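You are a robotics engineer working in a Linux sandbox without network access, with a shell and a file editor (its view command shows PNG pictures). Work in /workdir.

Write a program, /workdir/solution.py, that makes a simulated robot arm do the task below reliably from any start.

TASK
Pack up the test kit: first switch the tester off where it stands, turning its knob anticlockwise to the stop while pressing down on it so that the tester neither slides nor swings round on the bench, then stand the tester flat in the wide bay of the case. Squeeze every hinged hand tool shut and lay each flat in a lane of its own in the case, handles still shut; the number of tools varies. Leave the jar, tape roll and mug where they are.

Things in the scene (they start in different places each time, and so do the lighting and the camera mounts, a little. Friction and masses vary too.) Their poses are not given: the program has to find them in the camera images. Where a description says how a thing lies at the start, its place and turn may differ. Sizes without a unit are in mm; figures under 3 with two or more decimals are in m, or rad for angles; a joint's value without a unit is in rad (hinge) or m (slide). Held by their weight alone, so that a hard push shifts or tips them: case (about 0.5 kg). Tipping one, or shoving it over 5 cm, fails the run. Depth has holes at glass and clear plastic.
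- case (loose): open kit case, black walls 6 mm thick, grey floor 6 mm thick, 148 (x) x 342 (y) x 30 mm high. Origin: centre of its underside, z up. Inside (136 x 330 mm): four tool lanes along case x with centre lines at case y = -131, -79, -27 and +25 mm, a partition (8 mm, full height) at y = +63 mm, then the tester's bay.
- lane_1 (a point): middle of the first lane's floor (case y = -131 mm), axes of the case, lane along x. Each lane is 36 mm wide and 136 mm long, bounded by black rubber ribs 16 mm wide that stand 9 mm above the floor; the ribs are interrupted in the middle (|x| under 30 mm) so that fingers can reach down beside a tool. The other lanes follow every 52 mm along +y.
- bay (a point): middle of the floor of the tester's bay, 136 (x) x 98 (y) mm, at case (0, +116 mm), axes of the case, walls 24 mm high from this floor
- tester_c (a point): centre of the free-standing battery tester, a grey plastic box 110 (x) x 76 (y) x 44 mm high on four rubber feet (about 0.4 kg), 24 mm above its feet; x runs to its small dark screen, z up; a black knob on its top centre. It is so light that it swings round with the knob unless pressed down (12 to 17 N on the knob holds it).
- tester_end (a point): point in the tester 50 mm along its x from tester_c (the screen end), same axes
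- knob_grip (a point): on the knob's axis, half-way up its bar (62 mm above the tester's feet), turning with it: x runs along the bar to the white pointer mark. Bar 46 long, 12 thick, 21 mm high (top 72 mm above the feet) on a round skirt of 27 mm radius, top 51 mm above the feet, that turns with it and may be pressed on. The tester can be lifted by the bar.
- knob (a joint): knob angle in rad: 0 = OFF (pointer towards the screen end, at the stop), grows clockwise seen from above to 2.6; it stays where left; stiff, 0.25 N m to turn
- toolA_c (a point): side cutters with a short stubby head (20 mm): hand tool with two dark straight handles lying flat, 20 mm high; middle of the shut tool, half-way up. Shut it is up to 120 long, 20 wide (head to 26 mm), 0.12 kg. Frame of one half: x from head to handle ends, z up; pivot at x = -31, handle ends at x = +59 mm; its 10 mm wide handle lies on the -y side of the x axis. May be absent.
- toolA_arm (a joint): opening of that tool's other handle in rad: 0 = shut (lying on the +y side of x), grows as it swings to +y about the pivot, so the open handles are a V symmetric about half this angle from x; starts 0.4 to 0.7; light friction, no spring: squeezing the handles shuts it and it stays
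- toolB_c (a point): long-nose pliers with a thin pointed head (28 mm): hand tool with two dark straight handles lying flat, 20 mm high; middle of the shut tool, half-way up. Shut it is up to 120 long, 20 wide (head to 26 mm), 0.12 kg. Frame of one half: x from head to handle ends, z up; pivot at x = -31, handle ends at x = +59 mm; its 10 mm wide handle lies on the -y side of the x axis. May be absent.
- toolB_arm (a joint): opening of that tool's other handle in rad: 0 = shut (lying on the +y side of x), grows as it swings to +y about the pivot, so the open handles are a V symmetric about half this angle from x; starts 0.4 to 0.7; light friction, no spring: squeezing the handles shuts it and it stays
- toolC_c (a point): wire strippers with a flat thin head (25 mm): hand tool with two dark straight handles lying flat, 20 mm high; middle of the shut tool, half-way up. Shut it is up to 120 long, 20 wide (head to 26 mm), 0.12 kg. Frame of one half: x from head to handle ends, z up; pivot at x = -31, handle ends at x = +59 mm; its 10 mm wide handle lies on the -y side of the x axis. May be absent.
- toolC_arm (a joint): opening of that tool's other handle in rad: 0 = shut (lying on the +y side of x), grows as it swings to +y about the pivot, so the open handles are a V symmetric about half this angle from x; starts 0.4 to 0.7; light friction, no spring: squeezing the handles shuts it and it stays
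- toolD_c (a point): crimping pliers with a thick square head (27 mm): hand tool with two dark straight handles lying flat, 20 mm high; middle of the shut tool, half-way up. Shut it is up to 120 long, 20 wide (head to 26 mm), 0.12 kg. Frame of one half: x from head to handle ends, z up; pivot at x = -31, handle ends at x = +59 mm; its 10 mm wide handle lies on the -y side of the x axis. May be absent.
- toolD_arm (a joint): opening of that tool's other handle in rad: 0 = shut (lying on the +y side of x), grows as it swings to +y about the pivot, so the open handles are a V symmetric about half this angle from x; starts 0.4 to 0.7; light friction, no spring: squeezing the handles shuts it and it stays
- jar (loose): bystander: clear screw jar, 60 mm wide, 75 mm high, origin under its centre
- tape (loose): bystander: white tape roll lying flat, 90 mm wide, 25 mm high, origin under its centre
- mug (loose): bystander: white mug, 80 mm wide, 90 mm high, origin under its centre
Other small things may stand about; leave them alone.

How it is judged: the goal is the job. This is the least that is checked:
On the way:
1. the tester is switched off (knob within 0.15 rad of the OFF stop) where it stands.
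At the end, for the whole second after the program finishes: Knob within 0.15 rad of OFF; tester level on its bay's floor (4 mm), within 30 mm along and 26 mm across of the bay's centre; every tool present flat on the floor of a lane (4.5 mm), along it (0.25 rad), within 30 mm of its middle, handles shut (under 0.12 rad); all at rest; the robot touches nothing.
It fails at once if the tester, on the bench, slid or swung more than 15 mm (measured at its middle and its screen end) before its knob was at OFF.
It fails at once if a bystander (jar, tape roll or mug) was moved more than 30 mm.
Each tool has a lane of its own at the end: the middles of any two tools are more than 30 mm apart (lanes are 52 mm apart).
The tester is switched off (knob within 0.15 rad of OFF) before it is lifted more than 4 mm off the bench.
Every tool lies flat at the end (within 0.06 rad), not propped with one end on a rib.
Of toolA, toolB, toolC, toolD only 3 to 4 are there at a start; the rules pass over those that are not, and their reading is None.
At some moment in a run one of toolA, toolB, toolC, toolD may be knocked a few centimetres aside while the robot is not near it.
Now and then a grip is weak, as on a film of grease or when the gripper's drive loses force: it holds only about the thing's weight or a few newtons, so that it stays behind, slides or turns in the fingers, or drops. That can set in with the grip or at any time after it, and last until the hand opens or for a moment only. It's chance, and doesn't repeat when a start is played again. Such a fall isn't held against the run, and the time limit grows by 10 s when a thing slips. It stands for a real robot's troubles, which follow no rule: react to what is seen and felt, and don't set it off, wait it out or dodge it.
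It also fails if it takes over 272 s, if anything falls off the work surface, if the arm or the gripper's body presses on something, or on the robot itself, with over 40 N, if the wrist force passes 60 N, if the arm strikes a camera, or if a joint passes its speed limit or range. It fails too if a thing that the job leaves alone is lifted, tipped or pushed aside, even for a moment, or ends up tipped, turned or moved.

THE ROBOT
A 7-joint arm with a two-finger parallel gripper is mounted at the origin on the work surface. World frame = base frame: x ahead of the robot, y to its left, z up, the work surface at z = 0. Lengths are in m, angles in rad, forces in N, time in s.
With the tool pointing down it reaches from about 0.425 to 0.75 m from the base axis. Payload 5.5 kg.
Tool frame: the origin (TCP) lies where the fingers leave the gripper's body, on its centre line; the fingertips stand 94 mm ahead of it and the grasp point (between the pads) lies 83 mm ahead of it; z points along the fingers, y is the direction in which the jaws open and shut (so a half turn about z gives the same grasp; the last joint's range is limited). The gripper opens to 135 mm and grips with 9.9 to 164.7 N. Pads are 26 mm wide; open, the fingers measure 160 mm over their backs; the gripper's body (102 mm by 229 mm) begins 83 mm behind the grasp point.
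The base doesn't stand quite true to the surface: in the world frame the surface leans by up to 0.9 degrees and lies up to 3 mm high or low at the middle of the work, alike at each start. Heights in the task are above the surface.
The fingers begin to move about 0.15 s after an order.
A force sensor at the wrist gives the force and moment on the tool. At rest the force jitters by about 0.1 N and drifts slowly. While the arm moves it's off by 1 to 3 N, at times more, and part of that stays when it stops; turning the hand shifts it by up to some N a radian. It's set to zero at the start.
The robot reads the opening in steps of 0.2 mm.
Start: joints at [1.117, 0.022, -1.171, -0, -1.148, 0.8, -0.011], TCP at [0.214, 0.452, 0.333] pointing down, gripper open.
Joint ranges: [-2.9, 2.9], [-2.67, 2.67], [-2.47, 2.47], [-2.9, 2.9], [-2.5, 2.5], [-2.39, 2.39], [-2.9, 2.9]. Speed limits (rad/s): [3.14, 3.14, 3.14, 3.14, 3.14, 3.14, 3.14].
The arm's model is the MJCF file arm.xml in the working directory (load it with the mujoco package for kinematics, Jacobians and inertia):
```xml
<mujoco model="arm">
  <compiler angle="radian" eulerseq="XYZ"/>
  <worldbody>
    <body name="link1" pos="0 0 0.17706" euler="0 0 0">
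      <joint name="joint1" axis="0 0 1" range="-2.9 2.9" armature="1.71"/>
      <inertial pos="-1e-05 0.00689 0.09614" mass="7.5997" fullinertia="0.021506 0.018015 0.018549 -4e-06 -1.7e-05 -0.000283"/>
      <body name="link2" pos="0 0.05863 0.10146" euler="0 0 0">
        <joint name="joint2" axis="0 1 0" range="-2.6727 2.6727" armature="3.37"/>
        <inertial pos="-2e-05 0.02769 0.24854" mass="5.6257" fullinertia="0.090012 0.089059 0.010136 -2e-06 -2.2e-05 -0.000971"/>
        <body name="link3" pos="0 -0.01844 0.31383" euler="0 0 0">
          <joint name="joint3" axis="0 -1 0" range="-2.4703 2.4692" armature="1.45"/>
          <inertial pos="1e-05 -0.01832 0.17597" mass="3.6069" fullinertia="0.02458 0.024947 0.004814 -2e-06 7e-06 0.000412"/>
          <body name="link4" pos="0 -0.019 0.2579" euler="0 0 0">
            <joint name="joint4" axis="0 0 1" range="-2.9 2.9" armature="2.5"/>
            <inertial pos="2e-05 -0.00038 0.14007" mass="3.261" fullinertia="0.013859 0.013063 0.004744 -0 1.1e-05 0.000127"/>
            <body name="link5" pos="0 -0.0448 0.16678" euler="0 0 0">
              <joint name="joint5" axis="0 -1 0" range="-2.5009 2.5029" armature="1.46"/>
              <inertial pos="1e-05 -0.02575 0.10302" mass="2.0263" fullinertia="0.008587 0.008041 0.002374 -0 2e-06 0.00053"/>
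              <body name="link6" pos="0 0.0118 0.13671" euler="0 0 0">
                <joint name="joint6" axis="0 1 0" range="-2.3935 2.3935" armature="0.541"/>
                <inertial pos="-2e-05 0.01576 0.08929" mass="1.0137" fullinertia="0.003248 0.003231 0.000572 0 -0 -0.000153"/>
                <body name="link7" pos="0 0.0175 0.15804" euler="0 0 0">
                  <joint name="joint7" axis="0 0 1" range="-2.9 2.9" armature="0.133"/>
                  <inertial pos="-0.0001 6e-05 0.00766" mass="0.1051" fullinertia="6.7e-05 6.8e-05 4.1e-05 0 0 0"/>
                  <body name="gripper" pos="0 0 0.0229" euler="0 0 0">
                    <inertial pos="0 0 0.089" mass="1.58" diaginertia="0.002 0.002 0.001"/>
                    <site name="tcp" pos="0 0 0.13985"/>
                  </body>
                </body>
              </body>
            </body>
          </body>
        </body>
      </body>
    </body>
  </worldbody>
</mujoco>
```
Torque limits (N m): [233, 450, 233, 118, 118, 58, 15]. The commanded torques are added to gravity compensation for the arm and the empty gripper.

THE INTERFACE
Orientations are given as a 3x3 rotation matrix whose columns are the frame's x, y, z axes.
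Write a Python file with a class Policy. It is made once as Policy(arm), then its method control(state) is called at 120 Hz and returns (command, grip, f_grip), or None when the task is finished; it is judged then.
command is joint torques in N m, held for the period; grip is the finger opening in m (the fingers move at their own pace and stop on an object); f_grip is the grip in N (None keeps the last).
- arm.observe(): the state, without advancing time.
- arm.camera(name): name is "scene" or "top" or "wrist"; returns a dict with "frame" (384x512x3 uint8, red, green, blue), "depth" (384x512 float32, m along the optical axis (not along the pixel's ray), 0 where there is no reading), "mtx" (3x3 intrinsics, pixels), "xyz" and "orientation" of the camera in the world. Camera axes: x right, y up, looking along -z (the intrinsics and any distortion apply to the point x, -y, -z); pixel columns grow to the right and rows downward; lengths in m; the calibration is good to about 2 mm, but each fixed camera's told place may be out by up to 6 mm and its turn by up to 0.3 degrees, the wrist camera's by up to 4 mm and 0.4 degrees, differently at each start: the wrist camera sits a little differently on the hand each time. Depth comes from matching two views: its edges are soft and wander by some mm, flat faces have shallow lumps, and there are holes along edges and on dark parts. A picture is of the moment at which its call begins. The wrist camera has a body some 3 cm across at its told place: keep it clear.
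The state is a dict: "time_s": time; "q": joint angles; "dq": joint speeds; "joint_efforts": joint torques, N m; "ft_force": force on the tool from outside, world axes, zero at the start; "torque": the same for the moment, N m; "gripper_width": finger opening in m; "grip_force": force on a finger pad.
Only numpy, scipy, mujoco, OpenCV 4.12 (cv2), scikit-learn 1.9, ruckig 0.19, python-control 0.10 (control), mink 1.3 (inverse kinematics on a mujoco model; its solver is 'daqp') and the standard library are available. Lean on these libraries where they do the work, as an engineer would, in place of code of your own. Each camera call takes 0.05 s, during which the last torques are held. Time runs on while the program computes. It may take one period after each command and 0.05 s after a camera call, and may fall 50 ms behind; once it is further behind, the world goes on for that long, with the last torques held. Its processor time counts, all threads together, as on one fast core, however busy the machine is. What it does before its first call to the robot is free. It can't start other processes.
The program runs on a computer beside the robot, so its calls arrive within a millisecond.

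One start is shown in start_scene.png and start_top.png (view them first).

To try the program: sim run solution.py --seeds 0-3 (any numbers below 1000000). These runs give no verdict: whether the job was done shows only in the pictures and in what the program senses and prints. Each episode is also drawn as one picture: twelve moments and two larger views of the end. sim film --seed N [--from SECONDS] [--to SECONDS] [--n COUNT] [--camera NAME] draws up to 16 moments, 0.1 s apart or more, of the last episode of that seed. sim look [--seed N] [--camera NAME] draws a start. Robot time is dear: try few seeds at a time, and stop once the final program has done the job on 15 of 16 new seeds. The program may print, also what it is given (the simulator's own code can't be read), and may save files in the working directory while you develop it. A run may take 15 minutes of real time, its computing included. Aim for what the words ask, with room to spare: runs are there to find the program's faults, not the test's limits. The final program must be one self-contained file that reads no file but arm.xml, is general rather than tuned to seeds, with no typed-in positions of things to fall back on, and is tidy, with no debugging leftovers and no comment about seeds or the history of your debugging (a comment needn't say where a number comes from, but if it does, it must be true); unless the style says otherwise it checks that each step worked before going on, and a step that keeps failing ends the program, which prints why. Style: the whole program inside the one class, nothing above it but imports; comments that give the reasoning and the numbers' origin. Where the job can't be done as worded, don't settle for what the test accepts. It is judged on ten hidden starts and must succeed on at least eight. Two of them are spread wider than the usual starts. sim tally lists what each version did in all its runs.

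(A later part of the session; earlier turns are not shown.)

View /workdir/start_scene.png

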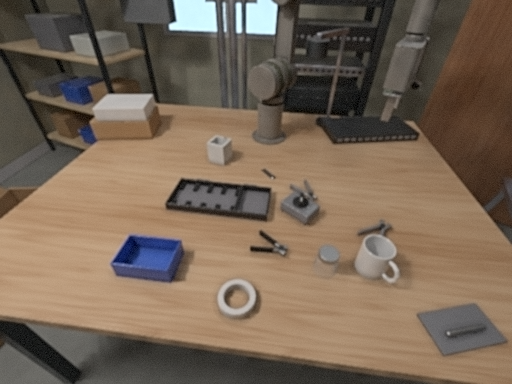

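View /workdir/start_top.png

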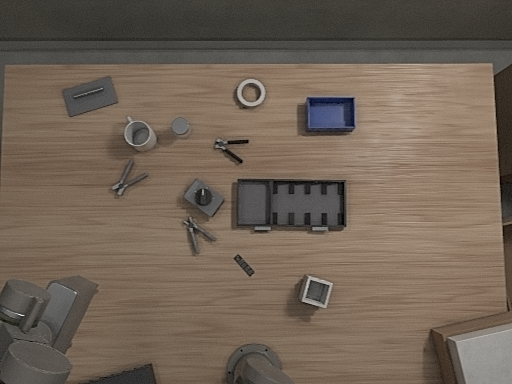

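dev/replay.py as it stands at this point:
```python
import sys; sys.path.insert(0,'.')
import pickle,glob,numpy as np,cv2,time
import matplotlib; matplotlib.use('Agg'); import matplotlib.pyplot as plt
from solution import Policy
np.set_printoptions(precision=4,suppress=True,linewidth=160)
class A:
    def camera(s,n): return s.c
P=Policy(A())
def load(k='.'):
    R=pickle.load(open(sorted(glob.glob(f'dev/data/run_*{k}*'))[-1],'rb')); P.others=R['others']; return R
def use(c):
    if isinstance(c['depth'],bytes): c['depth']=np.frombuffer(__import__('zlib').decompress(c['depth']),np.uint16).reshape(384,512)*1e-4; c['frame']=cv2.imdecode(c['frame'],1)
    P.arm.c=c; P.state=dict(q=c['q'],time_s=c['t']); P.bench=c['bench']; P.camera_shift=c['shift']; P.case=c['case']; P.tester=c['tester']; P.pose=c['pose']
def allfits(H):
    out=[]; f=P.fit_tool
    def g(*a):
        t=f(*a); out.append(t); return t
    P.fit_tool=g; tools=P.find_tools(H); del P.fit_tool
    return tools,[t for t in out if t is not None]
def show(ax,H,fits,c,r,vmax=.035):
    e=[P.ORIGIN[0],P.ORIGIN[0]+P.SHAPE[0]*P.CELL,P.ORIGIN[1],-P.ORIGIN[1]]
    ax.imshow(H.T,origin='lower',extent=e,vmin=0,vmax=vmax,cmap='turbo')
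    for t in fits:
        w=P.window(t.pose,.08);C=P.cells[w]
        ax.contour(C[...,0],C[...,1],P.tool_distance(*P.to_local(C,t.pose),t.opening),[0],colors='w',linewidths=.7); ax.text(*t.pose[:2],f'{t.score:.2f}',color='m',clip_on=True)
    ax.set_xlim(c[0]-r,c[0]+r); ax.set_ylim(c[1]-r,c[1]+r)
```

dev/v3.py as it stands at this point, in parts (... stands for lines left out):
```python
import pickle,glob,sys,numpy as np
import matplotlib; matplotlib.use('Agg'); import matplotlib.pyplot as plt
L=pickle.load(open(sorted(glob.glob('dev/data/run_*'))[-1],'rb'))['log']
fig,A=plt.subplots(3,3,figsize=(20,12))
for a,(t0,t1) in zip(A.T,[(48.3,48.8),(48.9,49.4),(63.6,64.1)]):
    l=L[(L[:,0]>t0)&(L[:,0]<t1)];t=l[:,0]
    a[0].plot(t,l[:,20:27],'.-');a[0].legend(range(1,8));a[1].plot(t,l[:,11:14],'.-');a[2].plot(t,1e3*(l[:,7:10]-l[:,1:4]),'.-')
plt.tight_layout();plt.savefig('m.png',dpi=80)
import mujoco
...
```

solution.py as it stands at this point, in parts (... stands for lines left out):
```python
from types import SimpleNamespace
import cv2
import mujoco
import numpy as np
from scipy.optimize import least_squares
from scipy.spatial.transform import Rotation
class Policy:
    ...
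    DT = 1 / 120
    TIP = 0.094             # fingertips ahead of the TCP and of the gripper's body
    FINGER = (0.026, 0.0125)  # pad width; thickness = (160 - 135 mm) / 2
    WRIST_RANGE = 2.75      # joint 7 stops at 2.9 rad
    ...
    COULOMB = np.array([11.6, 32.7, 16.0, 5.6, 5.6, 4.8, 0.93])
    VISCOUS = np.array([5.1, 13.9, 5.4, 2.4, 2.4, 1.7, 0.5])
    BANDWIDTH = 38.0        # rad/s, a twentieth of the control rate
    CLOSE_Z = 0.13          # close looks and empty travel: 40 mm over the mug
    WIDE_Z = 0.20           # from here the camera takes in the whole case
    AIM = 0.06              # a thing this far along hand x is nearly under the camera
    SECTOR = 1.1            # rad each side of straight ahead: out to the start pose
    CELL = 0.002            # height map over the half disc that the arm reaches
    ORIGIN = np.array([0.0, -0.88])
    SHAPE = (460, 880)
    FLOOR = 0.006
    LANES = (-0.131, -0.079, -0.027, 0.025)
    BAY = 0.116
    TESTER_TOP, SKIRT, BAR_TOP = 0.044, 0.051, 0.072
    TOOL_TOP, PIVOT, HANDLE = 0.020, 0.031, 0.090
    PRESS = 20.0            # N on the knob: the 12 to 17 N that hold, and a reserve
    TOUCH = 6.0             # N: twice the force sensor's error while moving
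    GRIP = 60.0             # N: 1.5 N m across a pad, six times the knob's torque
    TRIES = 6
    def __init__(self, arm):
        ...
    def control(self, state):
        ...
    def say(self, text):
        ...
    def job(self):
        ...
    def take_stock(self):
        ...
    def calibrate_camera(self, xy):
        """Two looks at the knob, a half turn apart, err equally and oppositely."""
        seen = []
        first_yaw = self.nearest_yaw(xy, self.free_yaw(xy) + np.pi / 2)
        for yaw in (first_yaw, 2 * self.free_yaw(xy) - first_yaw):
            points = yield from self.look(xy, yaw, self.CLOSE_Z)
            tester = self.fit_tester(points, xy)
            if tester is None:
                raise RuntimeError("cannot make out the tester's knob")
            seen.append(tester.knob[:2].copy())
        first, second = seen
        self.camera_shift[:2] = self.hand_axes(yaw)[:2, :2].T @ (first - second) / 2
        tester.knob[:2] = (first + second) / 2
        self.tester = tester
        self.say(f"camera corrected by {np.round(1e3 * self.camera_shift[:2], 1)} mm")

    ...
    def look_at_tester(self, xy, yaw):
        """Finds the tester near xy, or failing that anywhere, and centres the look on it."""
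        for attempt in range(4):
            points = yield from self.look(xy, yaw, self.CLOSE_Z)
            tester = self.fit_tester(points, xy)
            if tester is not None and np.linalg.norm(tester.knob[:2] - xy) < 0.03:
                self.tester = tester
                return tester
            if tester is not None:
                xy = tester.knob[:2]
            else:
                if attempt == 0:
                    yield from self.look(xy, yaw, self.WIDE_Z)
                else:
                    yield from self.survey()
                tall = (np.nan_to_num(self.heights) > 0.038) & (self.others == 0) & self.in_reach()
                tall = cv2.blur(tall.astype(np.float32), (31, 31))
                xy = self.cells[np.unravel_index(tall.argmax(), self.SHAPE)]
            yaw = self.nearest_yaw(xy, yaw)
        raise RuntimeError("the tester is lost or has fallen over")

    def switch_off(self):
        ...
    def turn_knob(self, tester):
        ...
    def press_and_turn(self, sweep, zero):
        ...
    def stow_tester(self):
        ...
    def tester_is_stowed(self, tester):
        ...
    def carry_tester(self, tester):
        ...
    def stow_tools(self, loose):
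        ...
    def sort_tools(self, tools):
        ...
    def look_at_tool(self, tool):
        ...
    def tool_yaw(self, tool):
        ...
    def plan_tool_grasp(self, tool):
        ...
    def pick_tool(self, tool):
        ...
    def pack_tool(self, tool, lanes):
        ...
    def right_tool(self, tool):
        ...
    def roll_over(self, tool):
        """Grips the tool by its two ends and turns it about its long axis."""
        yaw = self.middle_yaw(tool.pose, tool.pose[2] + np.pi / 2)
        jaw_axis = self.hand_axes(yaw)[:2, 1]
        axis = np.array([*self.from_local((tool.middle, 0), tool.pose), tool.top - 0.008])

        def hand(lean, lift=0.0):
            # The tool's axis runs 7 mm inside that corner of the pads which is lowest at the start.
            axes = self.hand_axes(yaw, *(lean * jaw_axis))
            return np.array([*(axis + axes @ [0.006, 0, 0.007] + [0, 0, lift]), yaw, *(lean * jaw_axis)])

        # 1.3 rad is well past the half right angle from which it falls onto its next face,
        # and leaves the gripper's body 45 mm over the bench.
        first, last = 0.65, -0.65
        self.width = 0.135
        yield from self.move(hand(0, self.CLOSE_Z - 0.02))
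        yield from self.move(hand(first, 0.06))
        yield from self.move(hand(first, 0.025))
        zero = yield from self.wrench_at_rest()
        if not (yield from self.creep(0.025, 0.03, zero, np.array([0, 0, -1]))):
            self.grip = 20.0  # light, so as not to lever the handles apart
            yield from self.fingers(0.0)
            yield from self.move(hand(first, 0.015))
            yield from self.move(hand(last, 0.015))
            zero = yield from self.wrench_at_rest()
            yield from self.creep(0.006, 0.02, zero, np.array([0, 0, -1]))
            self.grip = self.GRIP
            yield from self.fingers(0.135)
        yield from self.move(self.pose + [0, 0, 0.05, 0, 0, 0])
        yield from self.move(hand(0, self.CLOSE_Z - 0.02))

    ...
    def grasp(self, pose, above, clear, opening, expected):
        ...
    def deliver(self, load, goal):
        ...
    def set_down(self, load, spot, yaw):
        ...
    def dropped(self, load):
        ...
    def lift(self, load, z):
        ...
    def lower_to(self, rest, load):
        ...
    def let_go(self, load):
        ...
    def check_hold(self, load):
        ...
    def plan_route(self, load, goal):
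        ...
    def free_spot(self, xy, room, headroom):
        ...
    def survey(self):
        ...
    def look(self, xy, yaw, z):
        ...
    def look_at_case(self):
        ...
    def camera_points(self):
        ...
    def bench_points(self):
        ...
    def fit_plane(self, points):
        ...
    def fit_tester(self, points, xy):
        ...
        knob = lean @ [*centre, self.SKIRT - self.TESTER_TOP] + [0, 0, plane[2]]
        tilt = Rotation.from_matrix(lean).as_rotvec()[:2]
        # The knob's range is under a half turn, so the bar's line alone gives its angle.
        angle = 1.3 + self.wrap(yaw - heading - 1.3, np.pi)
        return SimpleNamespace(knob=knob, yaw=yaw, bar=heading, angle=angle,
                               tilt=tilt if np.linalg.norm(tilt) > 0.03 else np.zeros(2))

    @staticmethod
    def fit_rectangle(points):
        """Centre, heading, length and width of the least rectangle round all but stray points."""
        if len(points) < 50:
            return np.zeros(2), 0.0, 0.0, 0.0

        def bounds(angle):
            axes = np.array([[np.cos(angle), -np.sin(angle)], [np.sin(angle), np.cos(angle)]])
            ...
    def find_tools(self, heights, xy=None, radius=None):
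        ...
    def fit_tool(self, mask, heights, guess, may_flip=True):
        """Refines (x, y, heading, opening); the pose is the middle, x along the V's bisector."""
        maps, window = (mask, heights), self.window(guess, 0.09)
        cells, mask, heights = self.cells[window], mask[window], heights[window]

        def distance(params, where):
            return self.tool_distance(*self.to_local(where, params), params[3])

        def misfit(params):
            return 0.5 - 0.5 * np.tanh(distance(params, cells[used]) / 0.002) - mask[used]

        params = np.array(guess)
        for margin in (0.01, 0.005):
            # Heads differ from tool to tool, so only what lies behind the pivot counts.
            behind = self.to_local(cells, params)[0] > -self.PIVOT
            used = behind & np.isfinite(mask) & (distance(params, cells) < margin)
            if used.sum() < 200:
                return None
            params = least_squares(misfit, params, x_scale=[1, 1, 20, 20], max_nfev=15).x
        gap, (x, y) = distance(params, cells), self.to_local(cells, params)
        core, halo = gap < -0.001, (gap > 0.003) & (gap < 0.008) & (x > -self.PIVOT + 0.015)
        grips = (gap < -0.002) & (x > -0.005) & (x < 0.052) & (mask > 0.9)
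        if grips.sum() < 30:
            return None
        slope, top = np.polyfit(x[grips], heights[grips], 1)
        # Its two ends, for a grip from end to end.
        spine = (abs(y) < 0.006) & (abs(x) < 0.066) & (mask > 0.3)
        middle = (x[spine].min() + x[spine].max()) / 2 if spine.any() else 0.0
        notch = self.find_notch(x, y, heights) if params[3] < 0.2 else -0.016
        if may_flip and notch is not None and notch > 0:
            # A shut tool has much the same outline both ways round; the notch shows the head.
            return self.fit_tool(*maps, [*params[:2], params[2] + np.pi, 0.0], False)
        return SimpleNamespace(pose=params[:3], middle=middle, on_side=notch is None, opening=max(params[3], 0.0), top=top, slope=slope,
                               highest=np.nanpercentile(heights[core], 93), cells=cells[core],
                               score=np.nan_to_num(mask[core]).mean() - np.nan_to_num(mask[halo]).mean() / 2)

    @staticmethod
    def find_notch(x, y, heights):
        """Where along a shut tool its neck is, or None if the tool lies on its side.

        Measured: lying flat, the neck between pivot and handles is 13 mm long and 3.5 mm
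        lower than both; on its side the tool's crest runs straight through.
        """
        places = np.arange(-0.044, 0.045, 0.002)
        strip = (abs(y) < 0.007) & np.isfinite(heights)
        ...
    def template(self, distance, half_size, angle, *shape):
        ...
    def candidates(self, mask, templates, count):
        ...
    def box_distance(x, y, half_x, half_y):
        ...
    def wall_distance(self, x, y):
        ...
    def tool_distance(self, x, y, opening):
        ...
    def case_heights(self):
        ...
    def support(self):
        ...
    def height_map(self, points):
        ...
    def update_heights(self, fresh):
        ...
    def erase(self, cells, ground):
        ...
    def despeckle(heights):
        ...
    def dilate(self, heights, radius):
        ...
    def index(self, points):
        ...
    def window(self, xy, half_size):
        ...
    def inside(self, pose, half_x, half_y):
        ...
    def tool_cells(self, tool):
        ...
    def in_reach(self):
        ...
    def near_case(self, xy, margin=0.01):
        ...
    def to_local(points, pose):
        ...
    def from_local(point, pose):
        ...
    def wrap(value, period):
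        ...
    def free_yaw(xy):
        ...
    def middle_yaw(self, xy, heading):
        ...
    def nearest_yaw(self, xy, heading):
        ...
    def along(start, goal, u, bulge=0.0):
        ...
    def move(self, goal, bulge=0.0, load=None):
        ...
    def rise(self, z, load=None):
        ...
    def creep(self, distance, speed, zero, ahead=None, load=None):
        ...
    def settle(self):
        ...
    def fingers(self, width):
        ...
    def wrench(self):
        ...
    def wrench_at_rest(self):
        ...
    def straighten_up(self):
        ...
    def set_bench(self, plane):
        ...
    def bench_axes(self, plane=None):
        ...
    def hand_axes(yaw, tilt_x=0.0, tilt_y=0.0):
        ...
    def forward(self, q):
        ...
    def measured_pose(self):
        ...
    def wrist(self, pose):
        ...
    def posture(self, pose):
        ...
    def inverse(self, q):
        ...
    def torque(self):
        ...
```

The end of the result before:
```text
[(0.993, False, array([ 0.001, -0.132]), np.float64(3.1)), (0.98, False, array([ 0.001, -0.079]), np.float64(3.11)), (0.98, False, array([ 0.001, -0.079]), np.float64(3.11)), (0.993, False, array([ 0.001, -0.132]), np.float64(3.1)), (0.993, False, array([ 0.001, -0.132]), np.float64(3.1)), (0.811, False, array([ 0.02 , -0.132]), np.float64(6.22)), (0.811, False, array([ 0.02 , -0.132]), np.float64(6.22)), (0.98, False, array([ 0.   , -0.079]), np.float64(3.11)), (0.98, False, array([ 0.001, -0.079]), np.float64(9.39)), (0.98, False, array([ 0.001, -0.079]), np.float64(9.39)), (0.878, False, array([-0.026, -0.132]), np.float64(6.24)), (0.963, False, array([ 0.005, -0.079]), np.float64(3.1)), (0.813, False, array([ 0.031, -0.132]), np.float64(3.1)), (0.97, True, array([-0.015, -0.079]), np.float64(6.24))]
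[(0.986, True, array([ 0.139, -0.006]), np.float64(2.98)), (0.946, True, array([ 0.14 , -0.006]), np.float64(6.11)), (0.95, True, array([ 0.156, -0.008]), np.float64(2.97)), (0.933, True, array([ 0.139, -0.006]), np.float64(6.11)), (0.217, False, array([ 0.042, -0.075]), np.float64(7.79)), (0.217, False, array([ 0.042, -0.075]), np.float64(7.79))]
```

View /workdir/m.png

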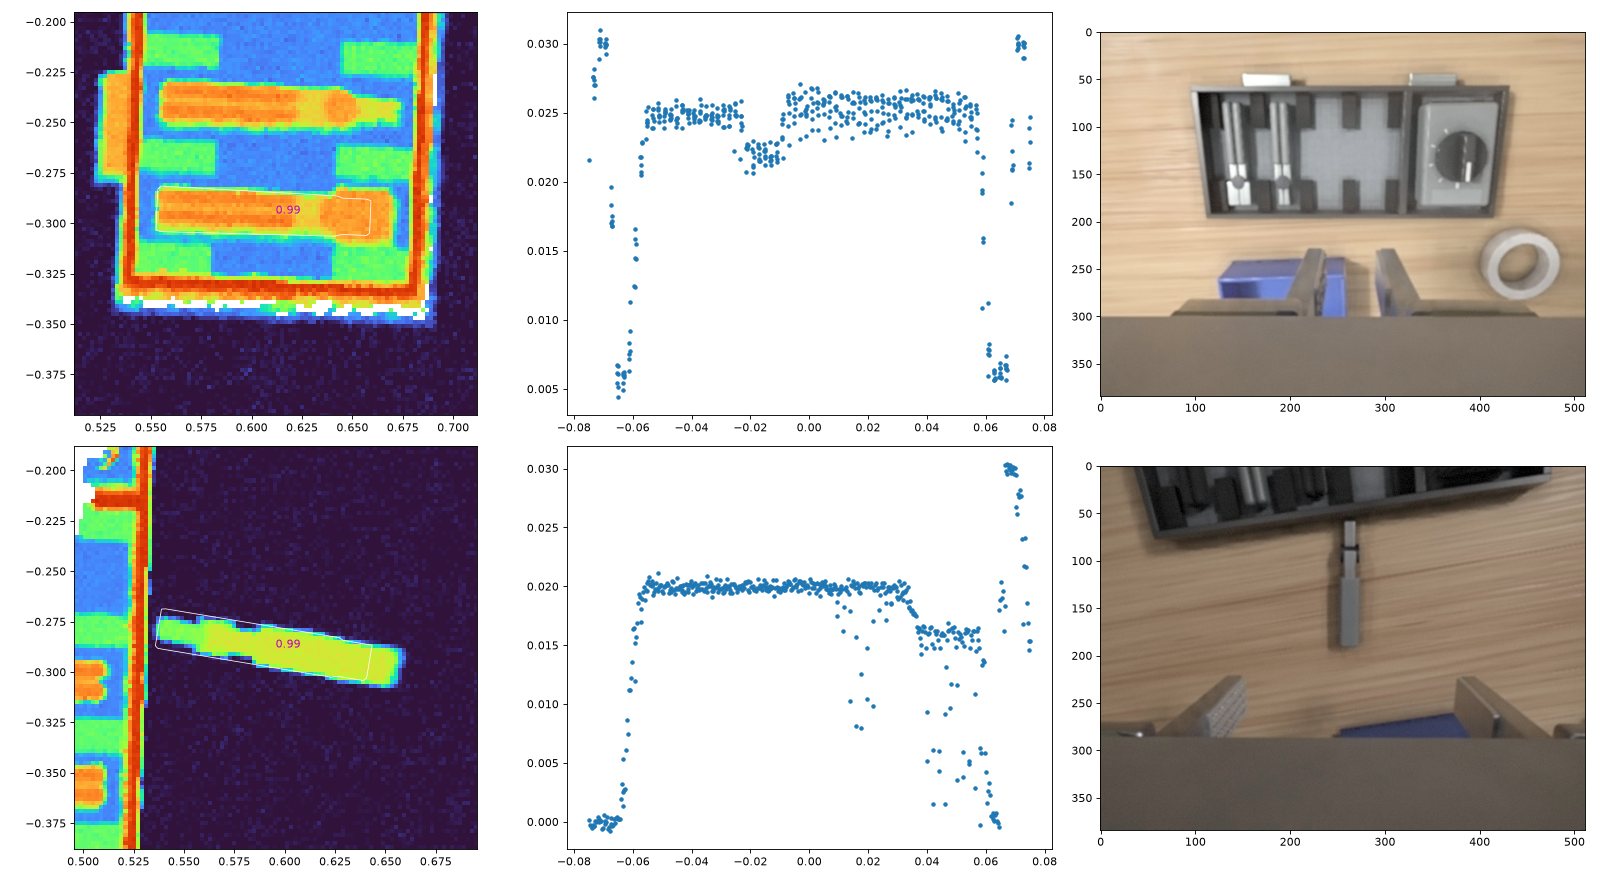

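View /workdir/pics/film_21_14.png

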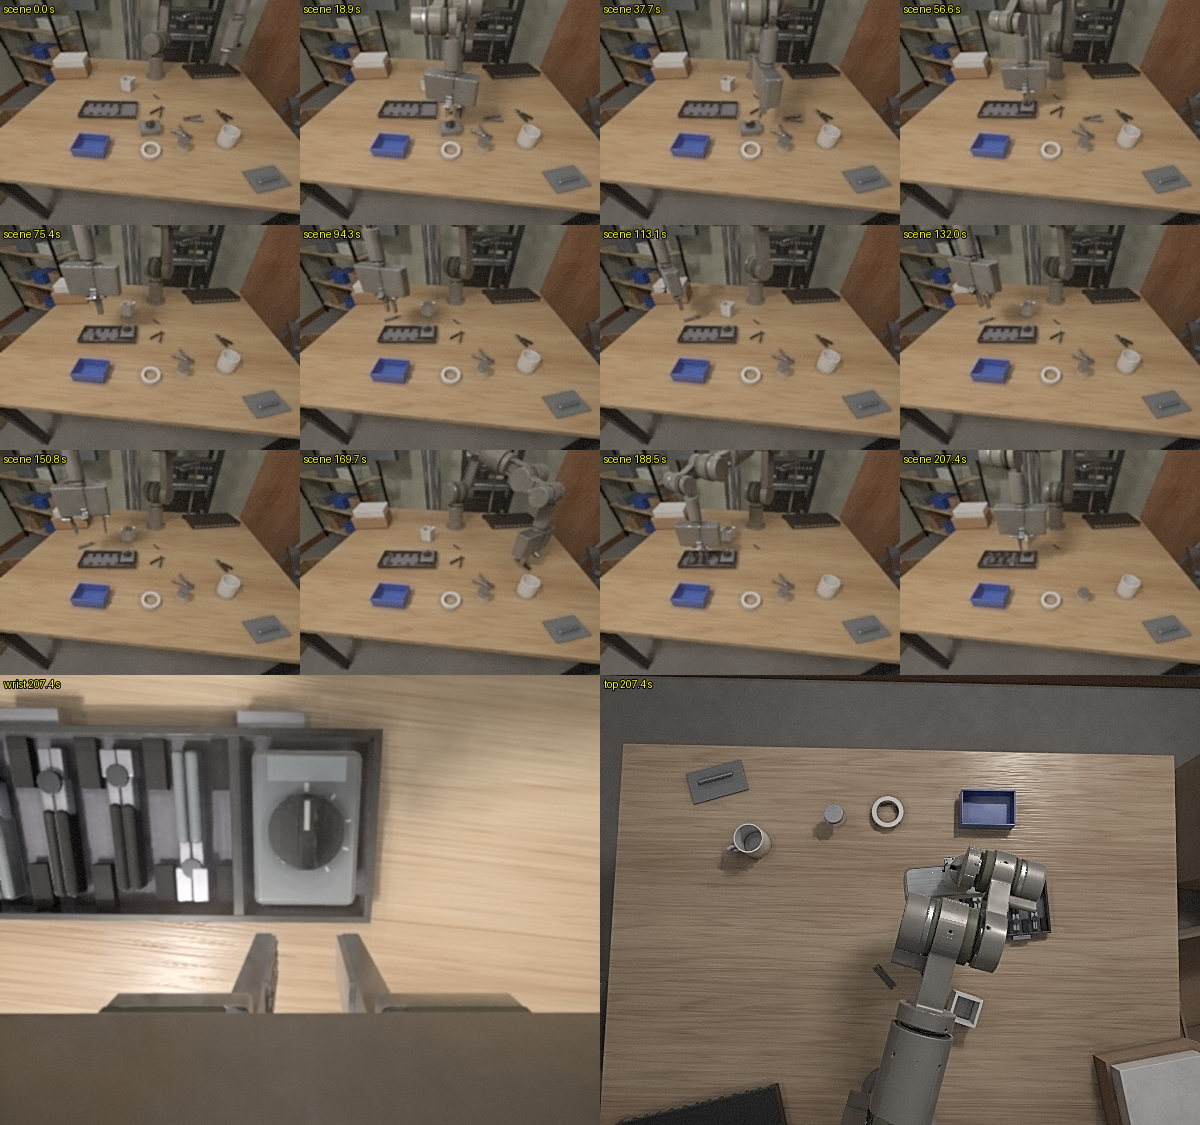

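```bash
cd /workdir; python - <<'EOF'
import re
s=open('solution.py').read()
def rep(a,b):
    global s
    assert s.count(a)==1,a
    s=s.replace(a,b)
def between(a,b,new):
    global s
    i=s.index(a); j=s.index(b,i); s=s[:i]+new+s[j:]
s=re.sub(r'\n *self.say\(f"(DBG|hold) .*','',s)
between("        slope, top = np.polyfit(x[grips]","    @staticmethod\n    def find_notch",'''        slope, top = np.polyfit(x[grips], heights[grips], 1)
        pose, on_side = params[:3], False
        if params[3] < 0.2:
            # A shut tool has much the same outline both ways round and on its side. Its
            # ends give its middle; the notch at its neck tells the rest.
            spine = x[(abs(y) < 0.006) & (mask > 0.3)]
            places = np.arange(0, 0.08, 0.002)
            ends = [min((p for p in places if not (abs(side * spine - p) < 0.002).any()), default=0.06)
                    for side in (-1, 1)]
            middle = (ends[1] - ends[0]) / 2
            centre = self.from_local((middle, 0), pose)
            notch = self.find_notch(x - middle, y, heights)
            if notch is None:
                pose, top, on_side = np.array([*centre, pose[2]]), top + slope * middle, True
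            elif notch > 0 and may_flip:
                return self.fit_tool(*maps, [*centre, pose[2] + np.pi, 0.0], False)
        score = np.nan_to_num(mask[core]).mean() - np.nan_to_num(mask[halo]).mean() / 2
        return SimpleNamespace(pose=pose, opening=max(params[3], 0.0), on_side=on_side, top=top, slope=slope,
                               highest=np.nanpercentile(heights[core], 93), cells=cells[core], score=score)

''')
rep("axis = np.array([*self.from_local((tool.middle, 0), tool.pose), tool.top - 0.008])","axis = np.array([*tool.pose[:2], tool.top - 0.008])  # 2 mm high, for the pads to clear the bench")
between("            points = yield from self.look(xy, yaw, self.CLOSE_Z)\n            tester = self.fit_tester(points, xy)\n            if tester is None:\n                raise","            seen.append","            tester = yield from self.look_at_tester(xy, yaw)\n")
rep("        self.tester = tester\n        self.say(f\"camera","        self.say(f\"camera")
open('solution.py','w').write(s)
EOF
cat > dev/v8.py <<'EOF'
from replay import *
P.say=lambda *a:None
for f in sorted(glob.glob('dev/data/run_*')):
    try: R=pickle.load(open(f,'rb'))
    except Exception: continue
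    S=R['shots']; P.others=R['others']; out=[]; holes=[]; bars=[]
    for i,c in enumerate(S):
        if i in (8,9):
            use(c); p=P.bench_points()[0]; xy=P.from_local((.06,0),P.pose[[0,1,3]]); bars.append(int(((np.linalg.norm(p[:,:2]-xy,axis=1)<.04)&(abs(p[:,2]-.072)<.003)).sum()))
        if i>16 and (c['pose'][2]>.12) and ('12202' in f or '92202' in f or '92203' in f or '9912' in f or i%3==0):
            use(c); H=P.height_map(P.bench_points()[0]); xy=P.from_local((.06,0),P.pose[[0,1,3]])
            for t in P.find_tools(H,xy,.05 if c['pose'][2]<.15 else .15):
                holes.append(np.isnan(H[P.index(t.cells)]).mean())
                if t.on_side: out.append((round(c['t']),round(1e3*t.highest)))
    print(f[-10:],bars,'holes %.2f'%max(holes+[0]),len(holes),out)
EOF
python dev/v8.py; cat solution.py
```

```text
8670.7.pkl [895, 906] holes 0.00 1 []
8915.2.pkl [895, 917] holes 0.00 3 []
8927.3.pkl [848, 899] holes 0.00 3 []
9061.9.pkl [903, 889] holes 0.00 3 [(69, 26)]
9065.0.pkl [868, 846] holes 0.00 3 []
9068.1.pkl [889, 895] holes 0.00 3 []
9072.3.pkl [870, 882] holes 0.00 3 []
9190.5.pkl [849, 878] holes 0.00 6 []
9193.2.pkl [912, 884] holes 0.00 3 []
9344.2.pkl [895, 864] holes 0.00 3 []
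9359.5.pkl [878, 875] holes 0.00 2 []
9368.6.pkl [875, 902] holes 0.00 8 []
9662.6.pkl [892, 899] holes 0.00 0 []
9912.0.pkl [898, 894] holes 0.00 18 [(68, 20), (123, 26), (181, 20)]
0263.1.pkl [883, 889] holes 0.01 17 []
0271.0.pkl [904, 829] holes 0.01 18 [(129, 26)]
0316.1.pkl [883, 916] holes 0.01 38 [(105, 21), (120, 21), (124, 21), (135, 20), (144, 21), (148, 20)]
0340.4.pkl [901, 907] holes 0.01 27 [(71, 52), (75, 52), (79, 52), (92, 20), (95, 20), (120, 20), (122, 20), (131, 20), (134, 20)]
from types import SimpleNamespace

import cv2
import mujoco
import numpy as np
from scipy.optimize import least_squares
from scipy.spatial.transform import Rotation


class Policy:
    """Switches the tester off and packs it and the hand tools into the case.

    The job is a generator that is advanced once per control period. It moves a
    hand pose (x, y, z of the fingertips, yaw, tilt about x, tilt about y) given
    in the bench frame, whose plane z = 0 is the measured work surface.

    Everything is found in the wrist camera's depth, which is far finer than the
    fixed cameras'. Each step is a loop of look, act, look again, so a thing that
    slipped, dropped or was knocked aside is simply found anew where it lies.
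    Lengths are in m; sizes of things are those of the task description.
    """

    DT = 1 / 120
    TIP = 0.094             # fingertips ahead of the TCP and of the gripper's body
    FINGER = (0.026, 0.0125)  # pad width; thickness = (160 - 135 mm) / 2
    WRIST_RANGE = 2.75      # joint 7 stops at 2.9 rad

    # Joint friction, fitted to the torques of free moves (joint 4 taken as joint 5).
    COULOMB = np.array([11.6, 32.7, 16.0, 5.6, 5.6, 4.8, 0.93])
    VISCOUS = np.array([5.1, 13.9, 5.4, 2.4, 2.4, 1.7, 0.5])
    BANDWIDTH = 38.0        # rad/s, a twentieth of the control rate

    CLOSE_Z = 0.13          # close looks and empty travel: 40 mm over the mug
    WIDE_Z = 0.20           # from here the camera takes in the whole case
    AIM = 0.06              # a thing this far along hand x is nearly under the camera

    SECTOR = 1.1            # rad each side of straight ahead: out to the start pose

    CELL = 0.002            # height map over the half disc that the arm reaches
    ORIGIN = np.array([0.0, -0.88])
    SHAPE = (460, 880)

    FLOOR = 0.006
    LANES = (-0.131, -0.079, -0.027, 0.025)
    BAY = 0.116
    TESTER_TOP, SKIRT, BAR_TOP = 0.044, 0.051, 0.072
    TOOL_TOP, PIVOT, HANDLE = 0.020, 0.031, 0.090

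    PRESS = 20.0            # N on the knob: the 12 to 17 N that hold, and a reserve
    TOUCH = 6.0             # N: twice the force sensor's error while moving
    GRIP = 60.0             # N: 1.5 N m across a pad, six times the knob's torque
    TRIES = 6

    def __init__(self, arm):
        self.arm = arm
        self.model = mujoco.MjModel.from_xml_path("arm.xml")
        self.data = mujoco.MjData(self.model)
        self.jacobian = np.zeros((6, 7))
        self.inertia = np.zeros((7, 7))
        self.friction = 0.9 * self.COULOMB
        self.state = self.pose = self.q_ref = None
        self.dq_ref = np.zeros(7)
        self.posture_offset = 0.0
        self.parked = True
        self.width, self.grip = 0.135, self.GRIP

        self.bench = np.zeros(3)         # world z = bench . (x, y, 1)
        self.camera_shift = np.zeros(3)  # correction of the camera's place, hand axes
        self.rng = np.random.default_rng(0)
        self.cells = self.ORIGIN + self.CELL * (np.indices(self.SHAPE).transpose(1, 2, 0) + 0.5)
        self.heights = np.full(self.SHAPE, np.nan)  # the bench as last seen
        self.others = np.zeros(self.SHAPE)          # heights of what is to be left alone
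        self.case = self.tester = None
        self.case_templates = [((a,), self.template(self.wall_distance, 0.195, a))
                               for a in np.radians(np.arange(0, 360, 3))]
        self.tool_templates = [((a, o), self.template(self.tool_distance, 0.08, a, o))
                               for a in np.radians(np.arange(0, 360, 8))
                               for o in (0.0, 0.2, 0.4, 0.55, 0.7)]
        self.steps = self.job()

    def control(self, state):
        self.state = state
        try:
            next(self.steps)
        except StopIteration:
            return None
        except RuntimeError as why:
            self.say(f"giving up: {why}")
            return None
        return self.torque(), self.width, self.grip

    def say(self, text):
        print(f"{self.state['time_s']:6.1f} s  {text}")

    # ------------------------------------------------------------------ the job

    def job(self):
        self.q_ref = np.array(self.state["q"], float)
        self.pose = self.measured_pose()
        yield from self.straighten_up()
        tester_xy, tools = yield from self.take_stock()
        yield from self.calibrate_camera(tester_xy)
        yield from self.switch_off()
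        yield from self.look_at_case()
        yield from self.stow_tester()
        yield from self.stow_tools(tools)
        yield from self.stow_tester()  # only a look, unless it has been disturbed since
        self.say("the kit is packed")

    def take_stock(self):
        """Measures the bench and finds the case, the tester and the tools."""
        spots = yield from self.survey()
        plane = np.linalg.lstsq(np.c_[spots[:, :2], np.ones(len(spots))], spots[:, 2], rcond=None)[0]
        yield from self.set_bench(plane)

        heights = np.nan_to_num(self.heights)
        walls = ((heights > 0.021) & (heights < 0.035)).astype(np.float32)
        score, self.case = self.candidates(walls, self.case_templates, 1)[0]
        if score < 0.3:
            raise RuntimeError("the case is not to be seen")
        # The tester's top is the only broad face at about 44 mm.
        face = (heights > 0.039) & (heights < 0.056) & self.in_reach()
        face = cv2.blur(face.astype(np.float32), (41, 41))
        if face.max() < 0.4:
            raise RuntimeError("the tester is not to be seen")
        tester_xy = self.cells[face > 0.8 * face.max()].mean(axis=0)

        # All tools start open and flat, which tells them from any other bar or rim.
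        tools = [t for t in self.find_tools(self.heights)
                 if t.opening > 0.3 and abs(t.top - self.TOOL_TOP) < 0.005]
        heights[self.inside(self.case, 0.092, 0.181)] = 0
        for tool in tools:
            heights[self.tool_cells(tool)] = 0
        count, labels = cv2.connectedComponents((heights > 0.007).astype(np.uint8))
        tester_label = np.bincount(labels[face > 0.8 * face.max()], minlength=2)[1:].argmax() + 1
        near_tester = np.linalg.norm(self.cells - tester_xy, axis=-1) < 0.09
        heights[(labels == tester_label) & near_tester] = 0
        tall = np.unique(labels[heights > 0.023])
        self.others = self.dilate(np.where(np.isin(labels, tall[tall > 0]), heights, 0), 0.004)
        self.say(f"found the case, the tester and {len(tools)} tools")
        return tester_xy, tools

    def calibrate_camera(self, xy):
        """Two looks at the knob, a half turn apart, err equally and oppositely."""
        seen = []
        first_yaw = self.nearest_yaw(xy, self.free_yaw(xy) + np.pi / 2)
        for yaw in (first_yaw, 2 * self.free_yaw(xy) - first_yaw):
            tester = yield from self.look_at_tester(xy, yaw)
            seen.append(tester.knob[:2].copy())
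        first, second = seen
        self.camera_shift[:2] = self.hand_axes(yaw)[:2, :2].T @ (first - second) / 2
        tester.knob[:2] = (first + second) / 2
        self.say(f"camera corrected by {np.round(1e3 * self.camera_shift[:2], 1)} mm")

    # ------------------------------------------------------------------ tester

    def look_at_tester(self, xy, yaw):
        """Finds the tester near xy, or failing that anywhere, and centres the look on it."""
        for attempt in range(4):
            points = yield from self.look(xy, yaw, self.CLOSE_Z)
            tester = self.fit_tester(points, xy)
            if tester is not None and np.linalg.norm(tester.knob[:2] - xy) < 0.03:
                self.tester = tester
                return tester
            if tester is not None:
                xy = tester.knob[:2]
            else:
                if attempt == 0:
                    yield from self.look(xy, yaw, self.WIDE_Z)
                else:
                    yield from self.survey()
                tall = (np.nan_to_num(self.heights) > 0.038) & (self.others == 0) & self.in_reach()
                tall = cv2.blur(tall.astype(np.float32), (31, 31))
                xy = self.cells[np.unravel_index(tall.argmax(), self.SHAPE)]
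            yaw = self.nearest_yaw(xy, yaw)
        raise RuntimeError("the tester is lost or has fallen over")

    def switch_off(self):
        start = self.tester
        for _ in range(self.TRIES):
            yield from self.turn_knob(self.tester)
            tester = yield from self.look_at_tester(self.tester.knob[:2], self.pose[3])
            swing = self.wrap(tester.yaw - start.yaw, np.pi)
            slide = np.linalg.norm(tester.knob[:2] - start.knob[:2])
            self.say(f"knob from {start.angle:.2f} to {tester.angle:.2f} rad; "
                     f"tester slid {1e3 * slide:.1f} mm and swung {swing:.3f} rad")
            if tester.angle < 0.06:  # well inside the 0.15 rad allowed
                return
        raise RuntimeError("the knob will not turn to OFF")

    def turn_knob(self, tester):
        """Presses on the skirt, grips the bar and turns it anticlockwise to the stop."""
        xy = tester.knob[:2]
        sweep = tester.angle + 0.06  # a little past the seen stop: 3 mm at the tester's end
        centred = self.free_yaw(xy) - sweep / 2
        yaw = centred + self.wrap(tester.bar - centred, np.pi)
        self.width = 0.024  # 6 mm each side of the bar, tips still over the skirt
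        skirt = tester.knob[2]
        yield from self.move([*xy, skirt + 0.05, yaw, 0, 0])
        yield from self.fingers(self.width)
        yield from self.move([*xy, skirt + 0.029, yaw, 0, 0])  # 8 mm over the bar
        zero = yield from self.wrench_at_rest()
        if (yield from self.creep(0.021, 0.025, zero)):
            self.say("the fingers met the knob's bar")
        elif not (yield from self.creep(0.016, 0.006, zero)):
            self.say("the fingers did not find the knob's skirt")
        else:
            # Where the skirt is felt against where it was seen gives the camera's error in height.
            error = self.pose[2] - skirt
            self.camera_shift[2] -= error
            self.bench[2] += error
            self.pose[2] -= error
            yield from self.fingers(0.0)
            yield from self.press_and_turn(sweep, zero)
            # Let go while still pressing, so that the tester is held to the last.
            yield from self.fingers(0.024)
        yield from self.rise(skirt + 0.05)

    def press_and_turn(self, sweep, zero):
        start, held = self.pose[3], self.state["gripper_width"]
        if abs(held - 0.012) > 0.003:
            return self.say("the fingers did not shut on the bar")
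        self.parked = False
        rate, moments = 0.0, []
        for _ in range(int(12 / self.DT)):
            wrench = self.wrench() - zero
            lack = self.PRESS - wrench[2]
            if abs(lack) > 1.5:  # inside this band joint friction holds the arm still
                self.pose[2] -= np.clip(2e-4 * lack, -0.004, 0.004) * self.DT
            left = start + sweep - self.pose[3]
            # Turn only while the press is enough to hold the tester; slowly near the stop.
            wanted = np.clip(3 * (left - 0.1), 0.15, 0.8) if wrench[2] > 17 else 0.0
            rate += np.clip(wanted - rate, -6 * self.DT, 2 * self.DT)
            self.pose[3] += rate * self.DT
            moments.append(-wrench[5])
            if self.state["gripper_width"] > held + 0.003:
                return self.say("the bar is prising the fingers open")
            # The knob turns with 0.25 N m; the stop shows as clearly more.
            if left <= 0 or (left < 0.3 and np.mean(moments[-4:]) > max(np.median(moments), 0.25) + 0.1):
                return None
            yield
        return self.say("could not keep up the press on the knob")

    def stow_tester(self):
        for _ in range(self.TRIES):
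            xy = self.tester.knob[:2]
            tester = yield from self.look_at_tester(xy, self.nearest_yaw(xy, self.tester.bar))
            if tester.angle > 0.1 and not tester.tilt.any():  # a fall has turned the knob
                yield from self.switch_off()
            elif self.tester_is_stowed(tester):
                return self.say("the tester stands in its bay, switched off")
            else:
                yield from self.carry_tester(tester)
                # It is next looked for where the hand left it.
                tester.knob[:2], tester.bar = self.pose[:2], self.pose[3]
                yield from self.rise(self.CLOSE_Z)
                yield from self.look_at_case()
        raise RuntimeError("the tester will not go into its bay")

    def tester_is_stowed(self, tester):
        x, y = self.to_local(tester.knob, self.case)
        # 13 and 11 mm are all the room it has, so anything more means it is on a wall.
        return (abs(x) < 0.016 and abs(y - self.BAY) < 0.014 and not tester.tilt.any()
                and abs(tester.knob[2] - self.FLOOR - self.SKIRT) < 0.003)

    def carry_tester(self, tester):
        yaw = (self.middle_yaw if tester.tilt.any() else self.nearest_yaw)(tester.knob, tester.bar)
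        grasp = np.array([*tester.knob, yaw, *tester.tilt])
        gap = 0.002  # between fingertips and skirt
        if not (yield from self.grasp(grasp, gap, 0.028, 0.030, (0.009, 0.015))):
            return
        hang = self.SKIRT + gap
        self.erase(self.inside((*tester.knob[:2], tester.yaw), 0.07, 0.053), self.case_heights())
        bay = self.from_local((0, self.BAY), self.case)
        skew = self.wrap(tester.yaw - tester.bar, np.pi)
        goal = np.array([*bay, self.nearest_yaw(bay, self.case[2] - skew)])
        load = SimpleNamespace(name="tester", width=self.state["gripper_width"], radius=0.068,
                               hang=hang, top=self.TESTER_TOP - hang, half_length=0.055,
                               half_width=0.036, slack=0.004, shift=0.02, release=0.026, askew=False)
        yield from self.deliver(load, goal)

    # ------------------------------------------------------------------ tools

    def stow_tools(self, loose):
        """Works off stray tools in the case first, then those on the bench."""
< truncated lines 304-877 >
...f.PIVOT, abs(y)
        cos, sin = np.cos(opening / 2), np.sin(opening / 2)
        # A shut pair has no inner edges; the term in the opening fades them out.
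        inner = 0.005 * np.exp(-(opening / 0.05) ** 2)
        handle = self.box_distance(x * cos + y * sin - self.HANDLE / 2, y * cos - x * sin - 0.005 + inner,
                                   self.HANDLE / 2, 0.005 + inner)
        return np.minimum(handle, self.box_distance(x + 0.003, y, 0.013, 0.009))

    def case_heights(self):
        heights = np.zeros(self.SHAPE)
        window = self.window(self.case, 0.2)
        x, y = self.to_local(self.cells[window], self.case)
        ribs = (abs(x) > 0.030) & (y < 0.063) & (abs(self.wrap(y - self.LANES[0], 0.052)) > 0.018)
        inner = np.where(self.wall_distance(x, y) < 0, 0.030, self.FLOOR + 0.009 * ribs)
        latches = self.box_distance(x + 0.080, abs(y) - 0.100, 0.008, 0.027) < 0  # as seen in the depth
        heights[window] = np.where(self.box_distance(x, y, 0.074, 0.171) < 0, inner, 0.026 * latches)
        return heights

    def support(self):
        """Heights of all known things but the tools, widened for soft edges."""
        heights = self.case_heights()
        if self.tester is not None:
            pose, z = (*self.tester.knob[:2], self.tester.yaw), self.tester.knob[2] - self.SKIRT
            heights[self.inside(pose, 0.057, 0.040)] = z + self.TESTER_TOP
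            heights[self.inside(pose, 0.027, 0.027)] = z + self.SKIRT
            heights[self.inside(pose, 0.025, 0.012)] = z + self.BAR_TOP
        return np.maximum(self.dilate(heights, 0.002), self.others)

    def height_map(self, points):
        points = points[self.box_distance(*(points[:, :2] - self.cells[self.SHAPE[0] // 2, self.SHAPE[1] // 2]).T,
                                          *(np.array(self.SHAPE) - 2) * self.CELL / 2) < 0]
        flat = np.ravel_multi_index(self.index(points), self.SHAPE)
        total, count = (np.bincount(flat, weights, np.prod(self.SHAPE)).reshape(self.SHAPE).astype(float)
                        for weights in (points[:, 2], None))
        # An empty cell among seen ones takes its neighbours' mean.
        total_near, count_near = (cv2.boxFilter(m, -1, (3, 3), normalize=False) for m in (total, count))
        filled = np.where(count_near > 3.5, total_near / np.maximum(count_near, 1), np.nan)
        return np.where(count > 0, total / np.maximum(count, 1), filled)

    def update_heights(self, fresh):
        self.heights = np.where(np.isnan(fresh), self.heights, fresh)

    def erase(self, cells, ground):
        """Takes a thing out of the map, leaving the ground it stood on."""
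        cells = cells & (self.others == 0)
        self.heights[cells] = ground[cells]

    @staticmethod
    def despeckle(heights):
        return cv2.medianBlur(np.nan_to_num(heights).astype(np.float32), 3)

    def dilate(self, heights, radius):
        size = 2 * int(round(radius / self.CELL)) + 1
        return cv2.dilate(heights.astype(np.float32), cv2.getStructuringElement(cv2.MORPH_ELLIPSE, (size, size)))

    def index(self, points):
        cell = ((np.asarray(points)[..., :2] - self.ORIGIN) / self.CELL).astype(int)
        return tuple(np.clip(cell, 0, np.array(self.SHAPE) - 1).T)

    def window(self, xy, half_size):
        n = int(half_size / self.CELL)
        return tuple(slice(max(i - n, 0), i + n + 1) for i in self.index(xy))

    def inside(self, pose, half_x, half_y):
        mask, window = np.zeros(self.SHAPE, bool), self.window(pose, half_x + half_y)
        mask[window] = self.box_distance(*self.to_local(self.cells[window], pose), half_x, half_y) < 0
        return mask

    def tool_cells(self, tool):
        """The cells of a tool, with its longest head and its soft edges."""
        head = (*self.from_local((-self.PIVOT - 0.012, 0), tool.pose), tool.pose[2])
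        handles = self.tool_distance(*self.to_local(self.cells, tool.pose), tool.opening) < 0.008
        return handles | self.inside(head, 0.024, 0.027)

    def in_reach(self):
        """Where parts of a thing can be whose middle the arm reaches."""
        return abs(np.linalg.norm(self.cells, axis=-1) - 0.58) < 0.28

    def near_case(self, xy, margin=0.01):
        return self.box_distance(*self.to_local(xy, self.case), 0.074, 0.171) < margin

    @staticmethod
    def to_local(points, pose):
        points = np.asarray(points)
        x, y, cos, sin = points[..., 0] - pose[0], points[..., 1] - pose[1], np.cos(pose[2]), np.sin(pose[2])
        return x * cos + y * sin, y * cos - x * sin

    @staticmethod
    def from_local(point, pose):
        cos, sin = np.cos(pose[2]), np.sin(pose[2])
        return np.array([pose[0] + point[0] * cos - point[1] * sin, pose[1] + point[0] * sin + point[1] * cos])

    @staticmethod
    def wrap(value, period):
        return (value + period / 2) % period - period / 2

    # ------------------------------------------------------------------ moving

    @staticmethod
    def free_yaw(xy):
        """The hand's yaw over xy with joint 7 in the middle of its range."""
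        return np.arctan2(xy[1], xy[0]) + np.pi

    def middle_yaw(self, xy, heading):
        """The yaw along the line `heading` that leaves joint 7 most room, as a tilt needs."""
        return self.free_yaw(xy) + self.wrap(heading - self.free_yaw(xy), np.pi)

    def nearest_yaw(self, xy, heading):
        """Of the yaws along the line `heading`, the one that turns joint 7 least."""
        free, now = self.free_yaw(xy), self.pose[3] - self.free_yaw(self.pose)
        turns = self.wrap(heading - free, np.pi) + np.pi * np.array([-1, 0, 1])
        turns = turns[abs(turns) < self.WRIST_RANGE - 0.2]  # a look stands up to 0.15 rad aside
        return free + turns[abs(turns - now).argmin()]

    @staticmethod
    def along(start, goal, u, bulge=0.0):
        """Blends two poses on an arc about the base, pushed outwards half-way by `bulge`."""
        pose = start + u * (np.asarray(goal) - start)
        radius = (1 - u) * np.hypot(*start[:2]) + u * np.hypot(*goal[:2]) + bulge * np.sin(np.pi * u)
        bearing = (1 - u) * np.arctan2(start[1], start[0]) + u * np.arctan2(goal[1], goal[0])
        pose[:2] = radius * np.cos(bearing), radius * np.sin(bearing)
        return pose

    def move(self, goal, bulge=0.0, load=None):
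        """A minimum-jerk move; it brakes along its path if the load is dropped."""
        start, goal = self.pose.copy(), np.array(goal, float)
        wrist, _ = self.wrist(goal)
        # The links from the shoulder to joint 6 add up to 0.875 m.
        if np.hypot(*wrist[:2]) < 0.3 or np.linalg.norm(wrist) > 0.845:
            raise RuntimeError("the place is out of the arm's reach")
        path = np.array([self.along(start, goal, u, bulge) for u in np.linspace(0, 1, 9)])
        length = np.linalg.norm(np.diff(path[:, :3], axis=0), axis=1).sum()
        turn = abs(goal[3] - self.free_yaw(goal) - start[3] + self.free_yaw(start))
        turn = max(turn, 3 * np.linalg.norm(goal[4:] - start[4:]))
        # The profile peaks at 1.9 d/T and 5.8 d/T^2: 0.55 m/s, 1.5 m/s^2, 2.1 rad/s, 6 rad/s^2.
        duration = max(length / 0.29, np.sqrt(length / 0.26), turn / 0.9, np.sqrt(turn), 0.15)
        if load is not None:
            duration *= 1.3  # whatever falls has less speed to tumble or skid with
        yield  # the state in hand is old if a picture has just been worked on
        self.parked = False
        time, pace = 0.0, 1.0
        while time < 1 and pace > 0:
            if pace < 1 or (load is not None and self.dropped(load)):
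                pace -= self.DT / 0.2
            time = min(time + max(pace, 0) * self.DT / duration, 1.0)
            self.pose = self.along(start, goal, time ** 3 * (10 - 15 * time + 6 * time ** 2), bulge)
            yield
        yield from self.settle()

    def rise(self, z, load=None):
        yield from self.move([*self.pose[:2], max(z, self.pose[2]), self.pose[3], 0, 0], load=load)

    def creep(self, distance, speed, zero, ahead=None, load=None):
        """Advances, by default along the fingers; stops and returns True on touching something."""
        ahead = self.hand_axes(*self.pose[3:])[:, 2] if ahead is None else ahead
        self.parked = False
        done, rate = 0.0, 0.0
        while done < distance and not (load is not None and self.dropped(load)):
            if np.linalg.norm((self.wrench() - zero)[:3]) > self.TOUCH:
                self.pose[:3] += ahead * ((self.measured_pose() - self.pose)[:3] @ ahead)
                self.q_ref, self.dq_ref = self.inverse(self.q_ref), np.zeros(7)
                yield
                return True
            rate = min(speed, rate + 0.3 * self.DT, 0.004 + np.sqrt(0.6 * (distance - done)))
            done += rate * self.DT
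            self.pose[:3] += ahead * rate * self.DT
            yield
        return False

    def settle(self):
        """Lets the arm stop, then drops the torques: friction holds it while we compute."""
        for _ in range(36):
            if self.parked or (abs(self.state["dq"]).max() < 0.006
                               and abs(self.q_ref - self.state["q"])[:6].max() < 4e-4):
                break
            yield
        self.parked = True
        yield

    def fingers(self, width):
        """Orders an opening and waits until the fingers are there or have stopped."""
        self.width = width
        widths = []
        while len(widths) < 3 / self.DT:
            widths.append(self.state["gripper_width"])
            # They start 0.15 s after the order, so stillness before 0.3 s means nothing.
            stopped = len(widths) > 0.3 / self.DT and np.ptp(widths[-15:]) < 3e-4
            if stopped or abs(widths[-1] - width) < 0.001 < width:
                break
            yield

    def wrench(self):
        return np.r_[self.state["ft_force"], self.state["torque"]]

    def wrench_at_rest(self):
        """The sensor's zero shifts with every move, so it is taken before each touch."""
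        samples = []
        for _ in range(12):
            yield
            samples.append(self.wrench())
        return np.mean(samples, axis=0)

    def straighten_up(self):
        """Takes the joints smoothly from the start to the posture that inverse() keeps."""
        goal, start = self.pose.copy(), self.q_ref.copy()
        self.parked = False
        for u in np.linspace(0, 1, 60):
            self.posture_offset = (start[5] - self.posture(goal)) * (1 + np.cos(np.pi * u)) / 2
            yield

    def set_bench(self, plane):
        """Leans the bench frame over to the measured plane, gradually, as the hand goes with it."""
        yield
        self.parked = False
        for u in np.linspace(0, 1, 40):
            self.bench = plane * (1 - np.cos(np.pi * u)) / 2
            yield
        yield from self.settle()

    # ------------------------------------------------------------------ the arm

    def bench_axes(self, plane=None):
        """The least rotation that takes z to a plane's normal, by default the bench's."""
        slope = (self.bench if plane is None else plane)[:2]
        steep = max(np.hypot(*slope), 1e-9)
        return Rotation.from_rotvec(np.arctan(steep) / steep * np.array([slope[1], -slope[0], 0])).as_matrix()

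    @staticmethod
    def hand_axes(yaw, tilt_x=0.0, tilt_y=0.0):
        cos, sin = np.cos(yaw), np.sin(yaw)
        down = np.array([[cos, sin, 0], [sin, -cos, 0], [0, 0, -1]])
        return Rotation.from_rotvec([tilt_x, tilt_y, 0]).as_matrix() @ down

    def forward(self, q):
        """World place of the fingertips and axes of the hand; also sets their Jacobian."""
        self.data.qpos[:] = q
        mujoco.mj_kinematics(self.model, self.data)
        mujoco.mj_comPos(self.model, self.data)
        axes = self.data.site_xmat[0].reshape(3, 3).copy()
        tip = self.data.site_xpos[0] + self.TIP * axes[:, 2]
        mujoco.mj_jac(self.model, self.data, self.jacobian[:3], self.jacobian[3:], tip, self.model.nbody - 1)
        return tip, axes

    def measured_pose(self):
        tip, axes = self.forward(self.state["q"])
        tip = (tip - [0, 0, self.bench[2]]) @ self.bench_axes()
        free = self.free_yaw(tip)
        return np.array([*tip, free + self.wrap(np.arctan2(axes[1, 0], axes[0, 0]) - free, 2 * np.pi), 0, 0])

    def wrist(self, pose):
        """Joint 6's place from the shoulder's height, and the fingers' direction (see arm.xml)."""
        ahead = self.hand_axes(*pose[3:])[:, 2]
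        return pose[:3] - 0.415 * ahead - [0, 0, 0.279], ahead

    def posture(self, pose):
        """Joint 6 by reach: it keeps the elbow from folding up near and stretching out far."""
        place, ahead = self.wrist(pose)
        radius = np.hypot(*place[:2])
        return 0.6 + 2.4 * (radius - 0.35) - np.arcsin(ahead[:2] @ place[:2] / radius)

    def inverse(self, q):
        """Newton steps to the ordered pose with joint 6 given, so that no joint drifts."""
        lean = self.bench_axes()
        goal = lean @ self.pose[:3] + [0, 0, self.bench[2]]
        goal_axes = lean @ self.hand_axes(*self.pose[3:])
        q, free = q.copy(), [0, 1, 2, 3, 4, 6]
        q[5] = self.posture(self.pose) + self.posture_offset
        for _ in range(2):
            tip, axes = self.forward(q)
            error = np.r_[goal - tip, Rotation.from_matrix(goal_axes @ axes.T).as_rotvec()]
            q[free] += np.linalg.solve(self.jacobian[:, free], error)
        return q

    def torque(self):
        """Computed torque with friction fed forward; the friction is large, so it is learnt."""
        if self.parked:
            self.dq_ref = np.zeros(7)
            return np.zeros(7)
        q, dq = np.asarray(self.state["q"]), np.asarray(self.state["dq"])
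        q_next = self.inverse(self.q_ref)
        speed = (q_next - self.q_ref) / self.DT
        push = np.clip((speed - self.dq_ref) / self.DT, -12, 12)
        error = self.q_ref - q
        lag = (speed + self.dq_ref) / 2 - dq
        self.q_ref, self.dq_ref = q_next, speed

        self.forward(q)
        mujoco.mj_makeM(self.model, self.data)
        mujoco.mj_fullM(self.model, self.data, self.inertia)
        # The joints are elastic, so within one period only the motors' inertia answers a
        # torque; gains sized for the whole arm's inertia would make them chatter.
        mass = (self.inertia + np.diag(self.model.dof_armature)) / 2
        feedback = mass @ (self.BANDWIDTH ** 2 * error + 1.4 * self.BANDWIDTH * lag)
        # At rest the friction term acts on the error, which frees a joint stuck short of its goal.
        direction = np.tanh((speed + 15 * error) / 0.004)
        self.friction += 2.0 * self.DT * feedback * np.sign(speed) * (abs(speed) > 0.03)
        self.friction = np.clip(self.friction, 0.5 * self.COULOMB, 1.6 * self.COULOMB)
        return self.inertia @ push + feedback + 0.92 * self.friction * direction + self.VISCOUS * speed
```

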